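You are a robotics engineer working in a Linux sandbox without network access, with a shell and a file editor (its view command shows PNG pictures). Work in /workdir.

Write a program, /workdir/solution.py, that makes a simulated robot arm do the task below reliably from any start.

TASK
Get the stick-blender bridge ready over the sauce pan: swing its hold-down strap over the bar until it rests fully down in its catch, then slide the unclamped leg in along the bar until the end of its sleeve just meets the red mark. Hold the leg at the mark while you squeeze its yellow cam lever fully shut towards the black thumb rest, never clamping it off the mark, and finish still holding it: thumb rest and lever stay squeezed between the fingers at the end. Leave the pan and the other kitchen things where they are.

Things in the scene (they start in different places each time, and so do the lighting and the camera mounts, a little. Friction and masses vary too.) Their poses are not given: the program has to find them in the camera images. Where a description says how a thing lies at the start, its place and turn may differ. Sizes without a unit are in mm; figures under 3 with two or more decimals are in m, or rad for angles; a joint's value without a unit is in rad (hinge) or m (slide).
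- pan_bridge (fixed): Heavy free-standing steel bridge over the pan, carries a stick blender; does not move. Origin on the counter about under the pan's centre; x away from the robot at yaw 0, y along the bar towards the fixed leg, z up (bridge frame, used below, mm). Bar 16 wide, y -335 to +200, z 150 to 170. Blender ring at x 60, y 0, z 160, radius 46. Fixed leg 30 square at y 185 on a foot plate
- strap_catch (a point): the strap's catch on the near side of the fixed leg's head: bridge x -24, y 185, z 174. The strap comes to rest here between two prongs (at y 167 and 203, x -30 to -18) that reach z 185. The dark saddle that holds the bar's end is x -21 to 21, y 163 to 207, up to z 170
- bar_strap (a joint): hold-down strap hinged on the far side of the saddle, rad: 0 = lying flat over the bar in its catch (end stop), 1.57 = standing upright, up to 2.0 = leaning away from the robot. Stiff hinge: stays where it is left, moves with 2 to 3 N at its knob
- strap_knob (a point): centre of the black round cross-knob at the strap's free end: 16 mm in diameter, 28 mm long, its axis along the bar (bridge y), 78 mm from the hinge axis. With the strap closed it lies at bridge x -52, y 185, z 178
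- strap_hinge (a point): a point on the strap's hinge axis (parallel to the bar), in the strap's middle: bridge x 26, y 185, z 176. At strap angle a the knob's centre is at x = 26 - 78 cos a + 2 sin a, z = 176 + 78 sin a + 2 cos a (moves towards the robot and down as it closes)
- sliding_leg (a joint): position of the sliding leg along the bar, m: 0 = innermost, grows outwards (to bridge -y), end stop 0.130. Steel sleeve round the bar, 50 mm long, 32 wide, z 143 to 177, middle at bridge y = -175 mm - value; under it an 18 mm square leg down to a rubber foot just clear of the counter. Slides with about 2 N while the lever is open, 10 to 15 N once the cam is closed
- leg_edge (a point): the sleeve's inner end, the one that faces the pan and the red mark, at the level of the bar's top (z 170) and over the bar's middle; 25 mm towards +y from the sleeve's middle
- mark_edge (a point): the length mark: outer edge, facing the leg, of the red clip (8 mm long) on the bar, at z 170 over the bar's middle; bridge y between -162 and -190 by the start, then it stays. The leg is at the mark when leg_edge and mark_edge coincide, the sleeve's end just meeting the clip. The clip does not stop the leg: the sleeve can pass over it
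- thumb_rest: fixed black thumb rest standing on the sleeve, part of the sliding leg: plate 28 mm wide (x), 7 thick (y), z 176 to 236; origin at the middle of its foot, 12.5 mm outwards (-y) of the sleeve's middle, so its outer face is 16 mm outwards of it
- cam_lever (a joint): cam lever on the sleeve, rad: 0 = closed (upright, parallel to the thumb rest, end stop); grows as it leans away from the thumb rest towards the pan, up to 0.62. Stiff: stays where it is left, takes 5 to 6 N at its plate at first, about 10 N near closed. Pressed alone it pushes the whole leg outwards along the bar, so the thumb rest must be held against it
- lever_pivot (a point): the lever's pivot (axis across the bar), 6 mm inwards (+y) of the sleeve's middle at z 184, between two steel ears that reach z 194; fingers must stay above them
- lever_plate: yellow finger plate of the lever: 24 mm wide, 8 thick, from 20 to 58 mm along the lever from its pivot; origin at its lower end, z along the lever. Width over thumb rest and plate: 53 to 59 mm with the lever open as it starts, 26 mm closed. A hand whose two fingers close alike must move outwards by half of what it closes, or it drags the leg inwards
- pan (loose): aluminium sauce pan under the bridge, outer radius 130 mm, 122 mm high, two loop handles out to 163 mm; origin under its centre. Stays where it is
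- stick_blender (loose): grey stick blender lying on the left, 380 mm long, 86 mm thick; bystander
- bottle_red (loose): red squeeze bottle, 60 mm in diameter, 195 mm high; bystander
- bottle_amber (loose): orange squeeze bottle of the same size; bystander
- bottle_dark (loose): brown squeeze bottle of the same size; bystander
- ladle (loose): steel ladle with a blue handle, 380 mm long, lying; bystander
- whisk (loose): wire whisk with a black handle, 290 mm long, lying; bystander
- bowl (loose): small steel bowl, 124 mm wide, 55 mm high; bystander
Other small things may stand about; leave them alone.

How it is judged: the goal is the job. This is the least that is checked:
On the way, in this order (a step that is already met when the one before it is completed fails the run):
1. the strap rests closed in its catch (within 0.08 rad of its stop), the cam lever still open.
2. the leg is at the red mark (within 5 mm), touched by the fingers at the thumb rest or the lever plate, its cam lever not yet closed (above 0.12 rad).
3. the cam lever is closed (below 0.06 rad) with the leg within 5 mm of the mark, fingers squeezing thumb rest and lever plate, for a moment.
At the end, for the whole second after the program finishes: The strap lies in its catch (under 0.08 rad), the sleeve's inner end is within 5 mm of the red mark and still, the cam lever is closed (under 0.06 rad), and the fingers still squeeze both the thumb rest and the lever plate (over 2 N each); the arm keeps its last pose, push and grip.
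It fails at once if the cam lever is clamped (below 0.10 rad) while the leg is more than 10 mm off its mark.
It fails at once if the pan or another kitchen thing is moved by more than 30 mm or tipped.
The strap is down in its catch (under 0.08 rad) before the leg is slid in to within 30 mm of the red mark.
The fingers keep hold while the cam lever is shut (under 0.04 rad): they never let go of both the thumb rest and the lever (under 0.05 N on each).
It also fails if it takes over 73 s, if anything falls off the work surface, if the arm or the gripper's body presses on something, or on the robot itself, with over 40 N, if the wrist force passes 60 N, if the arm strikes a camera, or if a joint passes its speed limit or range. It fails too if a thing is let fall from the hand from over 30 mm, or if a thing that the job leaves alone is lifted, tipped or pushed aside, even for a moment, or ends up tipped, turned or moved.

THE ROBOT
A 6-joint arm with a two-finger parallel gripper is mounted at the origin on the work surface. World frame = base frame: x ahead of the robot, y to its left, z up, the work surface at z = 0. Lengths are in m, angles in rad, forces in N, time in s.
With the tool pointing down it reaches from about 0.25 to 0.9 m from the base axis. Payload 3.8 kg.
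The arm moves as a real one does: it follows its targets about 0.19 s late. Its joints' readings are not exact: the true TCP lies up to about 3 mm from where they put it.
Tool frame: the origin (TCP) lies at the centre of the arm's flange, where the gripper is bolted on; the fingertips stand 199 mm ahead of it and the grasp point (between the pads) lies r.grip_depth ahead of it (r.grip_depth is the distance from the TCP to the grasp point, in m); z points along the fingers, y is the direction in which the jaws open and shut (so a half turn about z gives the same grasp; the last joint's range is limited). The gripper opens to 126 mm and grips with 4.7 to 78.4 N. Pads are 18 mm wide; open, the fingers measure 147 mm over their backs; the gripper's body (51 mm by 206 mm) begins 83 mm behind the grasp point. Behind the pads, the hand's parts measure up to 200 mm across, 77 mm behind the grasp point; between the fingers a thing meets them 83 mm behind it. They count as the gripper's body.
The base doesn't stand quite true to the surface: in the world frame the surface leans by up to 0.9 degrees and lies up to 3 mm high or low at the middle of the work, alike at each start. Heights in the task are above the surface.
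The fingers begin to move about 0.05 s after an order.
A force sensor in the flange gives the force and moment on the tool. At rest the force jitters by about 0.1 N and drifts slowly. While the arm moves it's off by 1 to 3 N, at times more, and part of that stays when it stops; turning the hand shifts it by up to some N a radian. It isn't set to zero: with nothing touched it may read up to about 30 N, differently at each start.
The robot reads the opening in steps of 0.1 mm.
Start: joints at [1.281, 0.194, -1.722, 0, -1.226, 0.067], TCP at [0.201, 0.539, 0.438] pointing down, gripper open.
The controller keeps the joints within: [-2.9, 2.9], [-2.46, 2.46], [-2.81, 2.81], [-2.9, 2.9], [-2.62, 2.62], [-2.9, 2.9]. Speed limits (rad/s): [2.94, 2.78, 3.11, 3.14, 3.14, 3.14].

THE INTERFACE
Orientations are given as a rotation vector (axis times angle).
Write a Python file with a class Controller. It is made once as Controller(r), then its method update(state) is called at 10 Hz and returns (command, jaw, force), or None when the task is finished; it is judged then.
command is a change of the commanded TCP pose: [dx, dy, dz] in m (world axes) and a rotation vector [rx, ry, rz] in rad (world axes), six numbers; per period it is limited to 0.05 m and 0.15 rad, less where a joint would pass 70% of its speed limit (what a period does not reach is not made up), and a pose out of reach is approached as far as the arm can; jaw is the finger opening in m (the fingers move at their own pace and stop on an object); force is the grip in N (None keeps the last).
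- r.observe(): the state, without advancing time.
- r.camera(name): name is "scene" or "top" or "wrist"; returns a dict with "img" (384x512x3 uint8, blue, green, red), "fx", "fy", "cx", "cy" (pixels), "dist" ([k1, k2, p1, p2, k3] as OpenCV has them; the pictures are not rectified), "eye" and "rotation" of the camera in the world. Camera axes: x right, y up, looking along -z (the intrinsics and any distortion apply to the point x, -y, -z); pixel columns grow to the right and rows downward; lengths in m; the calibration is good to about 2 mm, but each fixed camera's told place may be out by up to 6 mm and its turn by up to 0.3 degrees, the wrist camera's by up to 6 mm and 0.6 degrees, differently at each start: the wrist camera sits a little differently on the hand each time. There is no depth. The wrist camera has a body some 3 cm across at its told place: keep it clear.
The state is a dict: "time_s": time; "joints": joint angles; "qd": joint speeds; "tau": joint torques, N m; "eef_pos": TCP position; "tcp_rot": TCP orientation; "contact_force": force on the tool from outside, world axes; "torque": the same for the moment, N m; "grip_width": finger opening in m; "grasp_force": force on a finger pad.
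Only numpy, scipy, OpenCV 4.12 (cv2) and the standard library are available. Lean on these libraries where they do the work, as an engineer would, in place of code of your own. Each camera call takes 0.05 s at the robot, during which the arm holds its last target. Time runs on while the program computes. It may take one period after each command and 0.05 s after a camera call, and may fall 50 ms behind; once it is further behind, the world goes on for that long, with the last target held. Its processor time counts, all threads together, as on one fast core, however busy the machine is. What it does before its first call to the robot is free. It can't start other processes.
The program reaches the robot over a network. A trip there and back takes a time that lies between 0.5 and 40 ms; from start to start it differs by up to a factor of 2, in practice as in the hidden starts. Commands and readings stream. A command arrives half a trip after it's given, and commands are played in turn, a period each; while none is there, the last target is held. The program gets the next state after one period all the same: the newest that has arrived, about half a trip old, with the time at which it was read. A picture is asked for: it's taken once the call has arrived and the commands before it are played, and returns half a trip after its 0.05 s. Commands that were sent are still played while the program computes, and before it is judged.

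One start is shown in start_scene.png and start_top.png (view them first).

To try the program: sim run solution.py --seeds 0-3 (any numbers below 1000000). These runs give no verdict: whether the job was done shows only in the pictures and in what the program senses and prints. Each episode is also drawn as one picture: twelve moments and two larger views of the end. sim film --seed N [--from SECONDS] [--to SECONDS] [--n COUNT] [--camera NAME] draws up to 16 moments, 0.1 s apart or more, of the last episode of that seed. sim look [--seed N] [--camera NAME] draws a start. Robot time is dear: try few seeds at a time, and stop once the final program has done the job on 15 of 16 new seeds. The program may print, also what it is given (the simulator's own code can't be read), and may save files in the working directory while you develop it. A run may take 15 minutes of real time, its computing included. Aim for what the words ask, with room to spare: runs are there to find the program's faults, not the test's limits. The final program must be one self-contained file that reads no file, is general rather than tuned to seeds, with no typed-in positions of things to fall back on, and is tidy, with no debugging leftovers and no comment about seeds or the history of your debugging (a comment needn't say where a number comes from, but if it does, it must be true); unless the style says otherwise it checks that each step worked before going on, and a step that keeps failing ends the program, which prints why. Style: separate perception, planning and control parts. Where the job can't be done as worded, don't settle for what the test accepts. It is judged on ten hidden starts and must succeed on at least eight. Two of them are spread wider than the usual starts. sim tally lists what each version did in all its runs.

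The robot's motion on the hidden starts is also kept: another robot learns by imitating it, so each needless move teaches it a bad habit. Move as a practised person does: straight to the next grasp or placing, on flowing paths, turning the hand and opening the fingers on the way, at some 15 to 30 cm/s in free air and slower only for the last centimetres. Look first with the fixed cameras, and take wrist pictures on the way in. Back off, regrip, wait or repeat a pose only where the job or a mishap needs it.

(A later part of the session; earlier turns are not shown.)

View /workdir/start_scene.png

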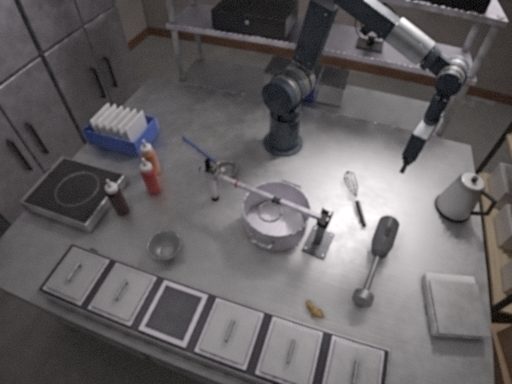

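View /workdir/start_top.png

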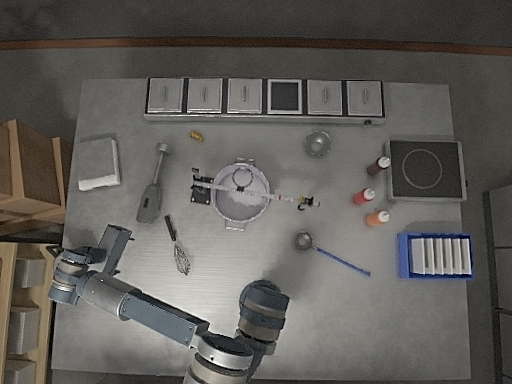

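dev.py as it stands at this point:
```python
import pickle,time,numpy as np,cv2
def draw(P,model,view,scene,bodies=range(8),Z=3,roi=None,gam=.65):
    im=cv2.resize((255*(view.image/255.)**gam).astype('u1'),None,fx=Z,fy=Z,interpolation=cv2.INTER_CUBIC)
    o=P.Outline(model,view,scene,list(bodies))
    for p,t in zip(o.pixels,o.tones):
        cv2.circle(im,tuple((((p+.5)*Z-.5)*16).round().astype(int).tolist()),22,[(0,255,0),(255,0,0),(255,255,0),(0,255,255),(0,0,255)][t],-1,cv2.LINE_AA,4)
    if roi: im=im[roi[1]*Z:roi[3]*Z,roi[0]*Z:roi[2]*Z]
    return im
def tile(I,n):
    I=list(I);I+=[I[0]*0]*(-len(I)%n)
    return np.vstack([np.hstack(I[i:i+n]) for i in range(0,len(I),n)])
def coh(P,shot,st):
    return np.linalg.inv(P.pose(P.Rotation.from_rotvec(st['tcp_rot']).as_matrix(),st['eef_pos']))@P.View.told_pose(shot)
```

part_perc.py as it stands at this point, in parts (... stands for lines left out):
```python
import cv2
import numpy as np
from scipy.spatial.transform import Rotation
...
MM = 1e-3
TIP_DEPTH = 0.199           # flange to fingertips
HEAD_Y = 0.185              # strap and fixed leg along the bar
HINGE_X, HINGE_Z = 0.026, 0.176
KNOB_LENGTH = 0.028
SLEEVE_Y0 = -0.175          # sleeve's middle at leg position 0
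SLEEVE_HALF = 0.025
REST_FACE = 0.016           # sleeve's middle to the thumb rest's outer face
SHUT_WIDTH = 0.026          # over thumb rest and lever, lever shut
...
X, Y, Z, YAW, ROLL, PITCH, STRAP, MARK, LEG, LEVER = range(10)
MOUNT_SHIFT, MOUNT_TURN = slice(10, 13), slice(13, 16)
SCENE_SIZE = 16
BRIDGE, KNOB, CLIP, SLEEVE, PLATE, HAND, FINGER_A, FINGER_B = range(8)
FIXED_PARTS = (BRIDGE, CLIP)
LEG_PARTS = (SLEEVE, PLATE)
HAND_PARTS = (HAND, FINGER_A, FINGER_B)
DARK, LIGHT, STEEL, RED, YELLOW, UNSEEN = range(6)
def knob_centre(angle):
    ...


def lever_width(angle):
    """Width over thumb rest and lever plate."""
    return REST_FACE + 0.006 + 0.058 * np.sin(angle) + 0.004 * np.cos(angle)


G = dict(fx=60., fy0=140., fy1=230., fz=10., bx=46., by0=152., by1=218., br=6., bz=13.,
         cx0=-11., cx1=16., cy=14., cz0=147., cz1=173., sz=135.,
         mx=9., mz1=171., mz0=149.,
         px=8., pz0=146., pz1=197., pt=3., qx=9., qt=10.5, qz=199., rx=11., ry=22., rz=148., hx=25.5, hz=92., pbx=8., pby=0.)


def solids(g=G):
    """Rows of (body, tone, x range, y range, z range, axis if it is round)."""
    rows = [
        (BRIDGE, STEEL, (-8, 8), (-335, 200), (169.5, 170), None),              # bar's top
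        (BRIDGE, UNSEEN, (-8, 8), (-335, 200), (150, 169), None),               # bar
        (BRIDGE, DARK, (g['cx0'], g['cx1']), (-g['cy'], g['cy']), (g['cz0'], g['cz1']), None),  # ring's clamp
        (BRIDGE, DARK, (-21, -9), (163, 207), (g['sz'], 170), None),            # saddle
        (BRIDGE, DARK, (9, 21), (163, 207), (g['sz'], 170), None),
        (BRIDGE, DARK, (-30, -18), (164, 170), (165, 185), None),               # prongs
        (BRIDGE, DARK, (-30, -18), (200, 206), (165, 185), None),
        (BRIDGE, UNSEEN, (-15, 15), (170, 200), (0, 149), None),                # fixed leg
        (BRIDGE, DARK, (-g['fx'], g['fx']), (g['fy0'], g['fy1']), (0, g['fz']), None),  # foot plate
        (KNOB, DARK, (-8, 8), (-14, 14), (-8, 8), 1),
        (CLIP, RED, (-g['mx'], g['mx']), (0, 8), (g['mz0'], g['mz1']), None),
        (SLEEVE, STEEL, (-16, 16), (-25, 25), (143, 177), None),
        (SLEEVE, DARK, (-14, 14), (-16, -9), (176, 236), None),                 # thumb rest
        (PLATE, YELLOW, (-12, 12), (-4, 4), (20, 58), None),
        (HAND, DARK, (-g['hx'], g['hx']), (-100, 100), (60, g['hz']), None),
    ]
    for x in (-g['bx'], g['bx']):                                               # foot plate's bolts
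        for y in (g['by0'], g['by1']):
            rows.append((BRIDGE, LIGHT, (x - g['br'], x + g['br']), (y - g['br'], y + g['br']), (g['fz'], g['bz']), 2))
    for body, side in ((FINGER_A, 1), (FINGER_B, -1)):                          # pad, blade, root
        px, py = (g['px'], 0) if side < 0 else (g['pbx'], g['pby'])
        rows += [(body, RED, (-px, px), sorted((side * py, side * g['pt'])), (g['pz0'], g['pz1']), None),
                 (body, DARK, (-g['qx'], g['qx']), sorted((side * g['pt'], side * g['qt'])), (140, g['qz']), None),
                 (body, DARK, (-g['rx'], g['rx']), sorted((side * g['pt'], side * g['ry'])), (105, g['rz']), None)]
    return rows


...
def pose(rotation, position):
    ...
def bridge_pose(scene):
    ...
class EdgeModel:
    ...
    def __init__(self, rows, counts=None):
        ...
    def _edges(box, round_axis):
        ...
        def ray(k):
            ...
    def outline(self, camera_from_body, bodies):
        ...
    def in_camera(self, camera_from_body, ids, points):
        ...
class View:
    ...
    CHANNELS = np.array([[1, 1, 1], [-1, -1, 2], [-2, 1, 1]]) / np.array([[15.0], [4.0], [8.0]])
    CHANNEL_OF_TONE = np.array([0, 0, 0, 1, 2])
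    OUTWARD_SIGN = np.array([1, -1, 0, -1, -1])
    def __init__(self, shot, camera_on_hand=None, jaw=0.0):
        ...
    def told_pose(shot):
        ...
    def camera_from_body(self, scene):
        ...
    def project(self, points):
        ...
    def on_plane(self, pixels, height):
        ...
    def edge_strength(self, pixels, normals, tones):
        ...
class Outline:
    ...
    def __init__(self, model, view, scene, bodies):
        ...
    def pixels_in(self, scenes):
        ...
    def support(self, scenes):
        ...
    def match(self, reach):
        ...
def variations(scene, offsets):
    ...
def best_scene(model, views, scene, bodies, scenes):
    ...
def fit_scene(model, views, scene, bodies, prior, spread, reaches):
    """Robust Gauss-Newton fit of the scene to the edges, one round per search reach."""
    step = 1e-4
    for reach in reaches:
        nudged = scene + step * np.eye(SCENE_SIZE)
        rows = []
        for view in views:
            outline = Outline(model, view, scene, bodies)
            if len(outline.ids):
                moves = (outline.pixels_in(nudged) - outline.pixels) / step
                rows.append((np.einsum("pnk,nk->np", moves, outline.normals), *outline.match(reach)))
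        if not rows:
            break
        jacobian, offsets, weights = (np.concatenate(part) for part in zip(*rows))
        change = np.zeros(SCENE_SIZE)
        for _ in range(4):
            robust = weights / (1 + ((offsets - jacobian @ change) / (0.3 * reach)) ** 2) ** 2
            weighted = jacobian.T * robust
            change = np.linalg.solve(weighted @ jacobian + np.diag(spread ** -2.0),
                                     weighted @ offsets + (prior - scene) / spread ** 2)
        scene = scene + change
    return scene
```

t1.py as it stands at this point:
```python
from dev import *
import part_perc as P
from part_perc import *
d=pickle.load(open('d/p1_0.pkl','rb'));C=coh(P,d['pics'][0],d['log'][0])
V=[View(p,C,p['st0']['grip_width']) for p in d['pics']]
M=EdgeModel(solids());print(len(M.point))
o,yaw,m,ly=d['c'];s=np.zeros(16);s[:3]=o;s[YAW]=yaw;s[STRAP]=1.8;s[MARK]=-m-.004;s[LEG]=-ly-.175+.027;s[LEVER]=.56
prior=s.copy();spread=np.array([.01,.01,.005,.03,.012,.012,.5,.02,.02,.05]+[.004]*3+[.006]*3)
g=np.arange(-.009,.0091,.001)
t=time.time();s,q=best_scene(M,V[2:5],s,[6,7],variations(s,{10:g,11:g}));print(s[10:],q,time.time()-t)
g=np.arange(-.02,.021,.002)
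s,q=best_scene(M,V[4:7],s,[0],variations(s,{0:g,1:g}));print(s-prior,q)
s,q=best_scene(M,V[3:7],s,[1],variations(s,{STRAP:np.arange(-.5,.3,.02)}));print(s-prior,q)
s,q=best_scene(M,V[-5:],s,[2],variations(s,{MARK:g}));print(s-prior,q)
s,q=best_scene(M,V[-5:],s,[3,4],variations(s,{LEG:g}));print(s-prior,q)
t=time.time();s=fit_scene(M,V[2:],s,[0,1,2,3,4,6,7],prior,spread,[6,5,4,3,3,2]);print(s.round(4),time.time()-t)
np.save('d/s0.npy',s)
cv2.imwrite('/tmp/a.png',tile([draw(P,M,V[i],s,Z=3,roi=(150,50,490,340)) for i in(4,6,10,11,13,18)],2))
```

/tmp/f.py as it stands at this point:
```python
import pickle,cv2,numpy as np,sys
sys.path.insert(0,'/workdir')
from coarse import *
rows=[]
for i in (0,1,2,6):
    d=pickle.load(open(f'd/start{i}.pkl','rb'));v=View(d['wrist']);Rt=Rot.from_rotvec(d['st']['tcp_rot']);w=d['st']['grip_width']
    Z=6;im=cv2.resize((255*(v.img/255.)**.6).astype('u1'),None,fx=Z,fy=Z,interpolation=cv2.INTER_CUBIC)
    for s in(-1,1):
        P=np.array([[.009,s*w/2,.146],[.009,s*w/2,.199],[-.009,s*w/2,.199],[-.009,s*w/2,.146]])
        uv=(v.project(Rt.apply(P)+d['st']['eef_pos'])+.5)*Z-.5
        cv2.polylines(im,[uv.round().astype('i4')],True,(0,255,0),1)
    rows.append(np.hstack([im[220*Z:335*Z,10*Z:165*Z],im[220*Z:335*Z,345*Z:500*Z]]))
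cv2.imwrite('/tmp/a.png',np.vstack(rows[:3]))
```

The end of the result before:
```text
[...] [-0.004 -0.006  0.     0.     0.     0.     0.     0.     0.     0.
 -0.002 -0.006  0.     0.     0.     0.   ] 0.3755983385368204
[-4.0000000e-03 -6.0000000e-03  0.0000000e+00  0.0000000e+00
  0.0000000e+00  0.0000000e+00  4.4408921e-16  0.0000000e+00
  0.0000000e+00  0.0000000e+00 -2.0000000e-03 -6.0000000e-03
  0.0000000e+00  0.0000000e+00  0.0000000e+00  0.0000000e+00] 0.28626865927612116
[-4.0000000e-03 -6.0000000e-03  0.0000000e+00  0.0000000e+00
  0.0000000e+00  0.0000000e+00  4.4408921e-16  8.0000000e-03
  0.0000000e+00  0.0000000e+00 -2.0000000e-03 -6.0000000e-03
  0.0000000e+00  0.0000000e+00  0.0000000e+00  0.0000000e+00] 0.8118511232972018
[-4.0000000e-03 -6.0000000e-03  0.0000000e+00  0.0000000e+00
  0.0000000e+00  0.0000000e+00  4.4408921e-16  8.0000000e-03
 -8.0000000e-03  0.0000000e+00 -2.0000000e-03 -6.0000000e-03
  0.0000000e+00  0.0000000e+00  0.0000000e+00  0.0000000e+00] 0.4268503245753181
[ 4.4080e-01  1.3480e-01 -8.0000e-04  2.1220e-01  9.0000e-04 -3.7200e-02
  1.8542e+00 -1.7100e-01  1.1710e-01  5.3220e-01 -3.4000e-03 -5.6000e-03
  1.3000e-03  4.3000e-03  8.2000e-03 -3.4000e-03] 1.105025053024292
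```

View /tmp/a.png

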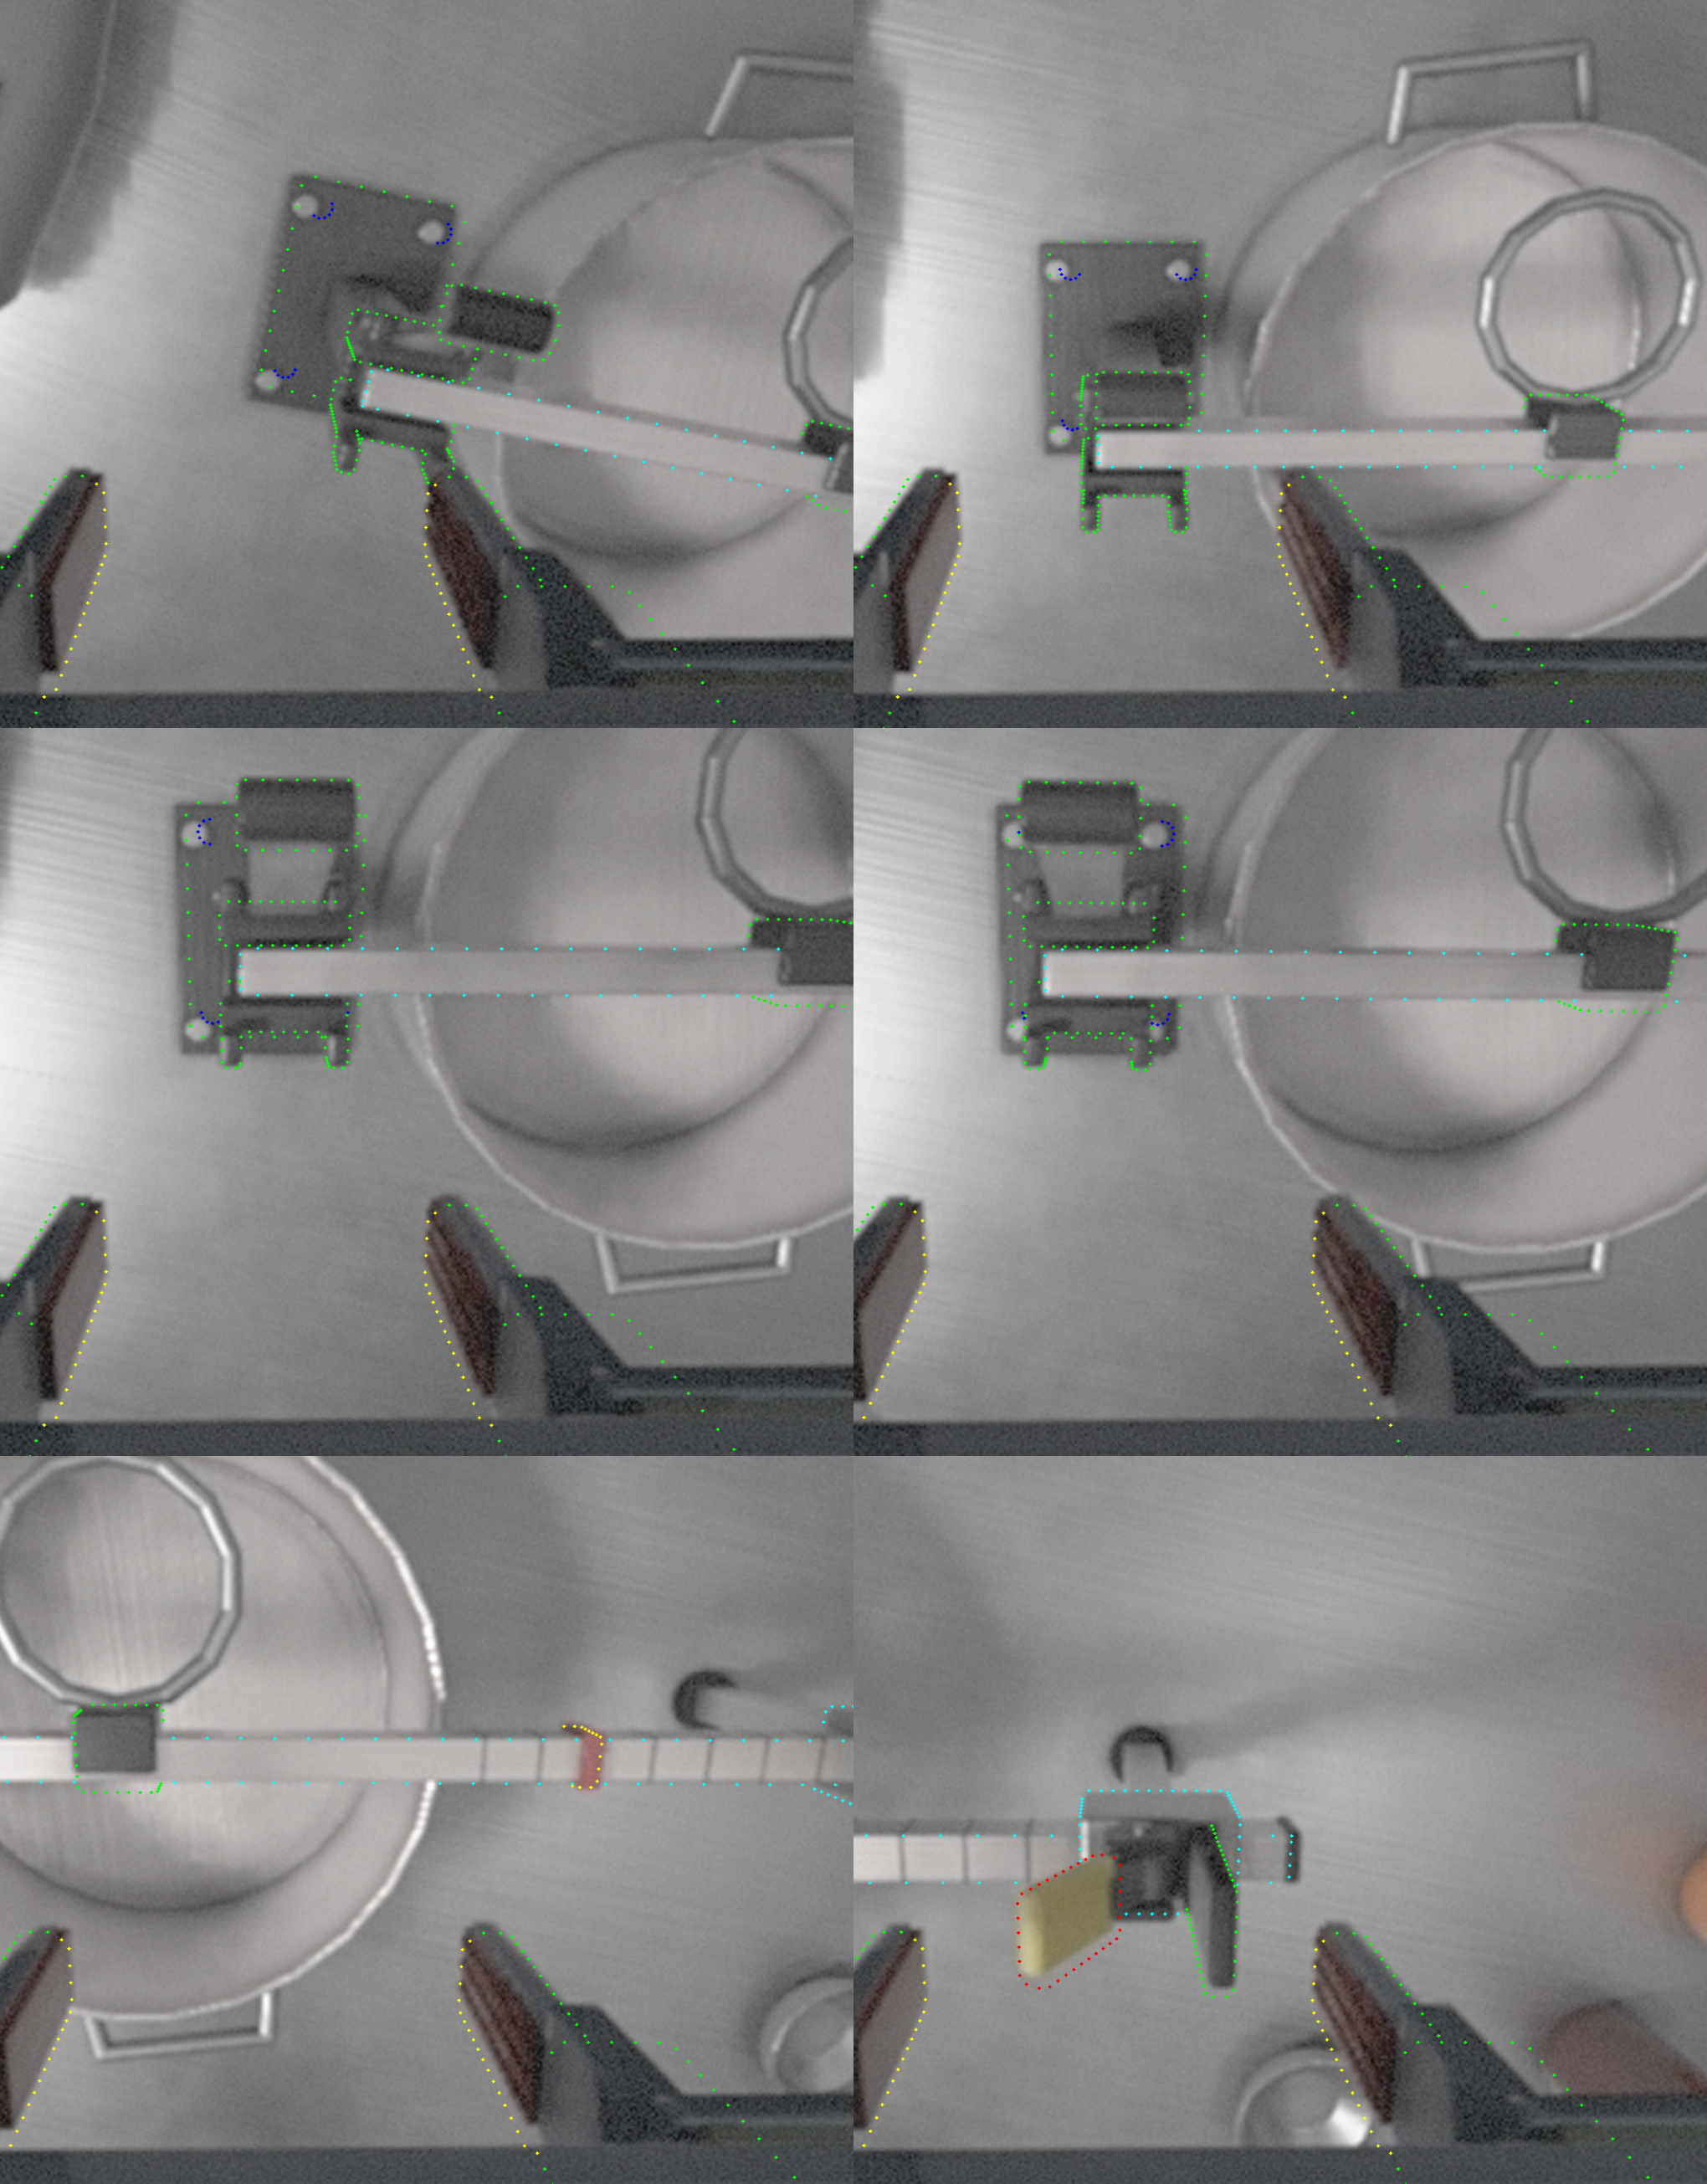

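```bash
cd /workdir; python3 - <<'E'
s=open('part_perc.py').read()
s=s.replace("(HAND, DARK,","(HAND, UNSEEN,").replace("(body, DARK, (-g['rx']","(body, UNSEEN, (-g['rx']")
s=s.replace("fx=60., fy0=140., fy1=230., fz=10., bx=46., by0=152., by1=218., br=6., bz=13.","fx=60., fy0=145., fy1=235., fz=8., bx=46., by0=157., by1=225., br=6., bz=11.")
s=s.replace("cx0=-11., cx1=16., cy=14., cz0=147., cz1=173.","cx0=-5., cx1=16., cy=14., cz0=150., cz1=173.")
s=s.replace("pz0=146.","pz0=150.").replace("rx=11., ry=22., rz=148., hx=25.5, hz=92.","rx=16., ry=25., rz=150., hx=25.5, hz=94.")
s=s.replace("(140, g['qz'])","(150, g['qz'])")
s=s.replace("(g['fz'], g['bz']), 2)","(g['fz']+1, g['bz']), 2)")
s=s.replace("(PLATE, YELLOW, (-12, 12), (-4, 4), (20, 58)","(PLATE, YELLOW, (-g['lx'], g['lx']), (-g['ly'], g['ly']), (g['lz0'], g['lz1'])").replace("pby=0.)","pby=0., lx=12.,ly=4.,lz0=20.,lz1=58.)")
open('part_perc.py','w').write(s)
E
cat > geo.py <<'E'
from dev import *
import part_perc as P
from part_perc import *
spread=np.array([.01,.01,.005,.03,.012,.012,.5,.02,.02,.05]+[.0035]*3+[.006]*3)
def bundle(sets,g,free,reaches,gs=3.):
    g0=dict(g);M0=EdgeModel(solids(g))
    for reach in reaches:
        M=EdgeModel(solids(g),M0.counts);dP=[EdgeModel(solids({**g,k:g[k]+.1}),M0.counts).point for k in free]
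        n=16*len(sets)+len(free);Js=[];os_=[];ws=[]
        for i,S in enumerate(sets):
            for v,bodies in S['V']:
                o=Outline(M,v,S['s'],bodies)
                if not len(o.ids):continue
                J=np.zeros((len(o.ids),n));T=v.camera_from_body(S['s'])
                J[:,16*i:16*i+16]=np.einsum("pnk,nk->np",(o.pixels_in(S['s']+1e-4*np.eye(16))-o.pixels)/1e-4,o.normals)
                for k,p in enumerate(dP): J[:,16*len(sets)+k]=((v.project(M.in_camera(T,o.ids,p[o.ids]))-o.pixels)*o.normals).sum(1)/.1
                a,b=o.match(reach);Js.append(J);os_.append(a);ws.append(b*S.get('w',1))
        J,o,w=map(np.concatenate,(Js,os_,ws));sp=np.r_[np.tile(spread,len(sets)),[gs]*len(free)]
        pr=np.concatenate([S['p']-S['s'] for S in sets]+[[g0[k]-g[k] for k in free]]);c=np.zeros(n)
        for _ in range(5):
            r=w/(1+((o-J@c)/(.3*reach))**2)**2;A=J.T*r;H=A@J+np.diag(sp**-2.);c=np.linalg.solve(H,A@o+pr/sp**2)
        for i,S in enumerate(sets):S['s']=S['s']+c[16*i:16*i+16]
        for k,x in zip(free,c[16*len(sets):]):g[k]+=x
    print({k:(round(float(g[k]),1),round(float(e),1)) for k,e in zip(free,np.sqrt(np.diag(np.linalg.inv(H)))[16*len(sets):])})
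    return EdgeModel(solids(g))
if __name__=='__main__':
    np.set_printoptions(suppress=True,linewidth=200)
    d=pickle.load(open('d/p1_0.pkl','rb'));C=coh(P,d['pics'][0],d['log'][0])
    V=[View(p,C,p['st0']['grip_width']) for p in d['pics']]
    s=np.load('d/s0.npy');s[ROLL:PITCH+1]=0;p=s.copy();p[10:]=0;p[2]=0
    sets=[dict(V=[(v,range(8)) for v in V[2:]]+[(V[0],[6,7])],s=s,p=p)]
    M=EdgeModel(solids())
    gr=np.arange(-.009,.0091,.001)
    for i in range(1,12):
        e=pickle.load(open(f'd/start{i}.pkl','rb'));v=View(e['wrist'],C,e['st']['grip_width']);z=np.zeros(16);z[2]=-5
        s,q=best_scene(M,[v],z,[6,7],variations(z,{10:gr,11:gr,12:gr[3:-3:2]}));sets.append(dict(V=[(v,[6,7])],s=s,p=z))
    g=dict(G)
    M=bundle(sets,g,'fx fy0 fy1 fz bx by0 by1 br bz cx0 cx1 cy cz0 cz1 sz mx mz1 mz0 px pz0 pz1 pt qx qt pbx pby'.split(),[6,5,5,4,4,3,3,3,2,2,2])
    for S in sets:print((S['s']*1000).round(1))
    s=sets[0]['s'];np.save('d/s1.npy',s)
    cv2.imwrite('/tmp/a.png',tile([draw(P,M,V[i],s,Z=3,roi=(150,50,490,340)) for i in(4,6,10,11,13,18)],2))
    cv2.imwrite('/tmp/b.png',tile([np.hstack([draw(P,M,S['V'][0][0],S['s'],[6,7],Z=4,roi=r) for r in((60,210,160,330),(350,210,450,330))]) for S in sets[1:9]],2))
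E
python3 geo.py
```

View /tmp/a.png

View /tmp/b.png

```text
{'fx': (56.6, 0.2), 'fy0': (144.1, 0.5), 'fy1': (235.5, 0.3), 'fz': (8.2, 0.9), 'bx': (40.8, 0.3), 'by0': (155.4, 0.4), 'by1': (225.4, 0.3), 'br': (5.9, 0.1), 'bz': (10.6, 0.9), 'cx0': (-10.1, 0.2), 'cx1': (16.3, 0.2), 'cy': (14.5, 0.3), 'cz0': (149.4, 0.9), 'cz1': (172.3, 0.6), 'sz': (139.2, 0.8), 'mx': (8.2, 0.5), 'mz1': (172.2, 0.8), 'mz0': (148.2, 2.1), 'px': (7.8, 0.1), 'pz0': (148.0, 0.8), 'pz1': (195.9, 0.8), 'pt': (3.0, 3.0), 'qx': (8.2, 0.3), 'qt': (8.6, 0.2), 'pbx': (7.6, 0.1), 'pby': (0.3, 0.2)}
[ 439.2  134.8    1.8  193.9    4.5   -4.3 1853.9 -171.9  116.8  531.9   -3.7   -2.7    0.     6.5   10.3    0.2]
[    0.      0.  -5000.      0.      0.      0.      0.      0.      0.      0.      3.6    -2.4    -0.6     1.3     2.2     2.6]
[    0.      0.  -5000.      0.      0.      0.      0.      0.      0.      0.     -1.2     4.1    -0.8    -1.5    -0.4     1.6]
[    0.      0.  -5000.      0.      0.      0.      0.      0.      0.      0.     -0.6    -0.4     1.3    -0.1     1.6     3.9]
[    0.      0.  -5000.      0.      0.      0.      0.      0.      0.      0.     -0.2     1.6    -2.1    -0.7    -0.3    -0.6]
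[    0.      0.  -5000.      0.      0.      0.      0.      0.      0.      0.     -1.1    -3.9    -2.4     2.2    -1.8    -2.1]
[    0.      0.  -5000.      0.      0.      0.      0.      0.      0.      0.      0.9    -0.7     1.1     0.8    -0.      2.7]
[    0.      0.  -5000.      0.      0.      0.      0.      0.      0.      0.     -1.7    -1.1     2.9     2.     -0.7     0.9]
[    0.      0.  -5000.      0.      0.      0.      0.      0.      0.      0.     -2.4    -0.1     0.4     0.2    -1.6     0.5]
[    0.      0.  -5000.      0.      0.      0.      0.      0.      0.      0.      1.8    -1.7    -0.7     2.1     0.7    -3.5]
[    0.      0.  -5000.      0.      0.      0.      0.      0.      0.      0.     -1.3    -4.2    -0.9     2.3    -0.9     0.5]
[    0.      0.  -5000.      0.      0.      0.      0.      0.      0.      0.      2.6    -2.7    -2.3     1.6     1.2    -1. ]
```

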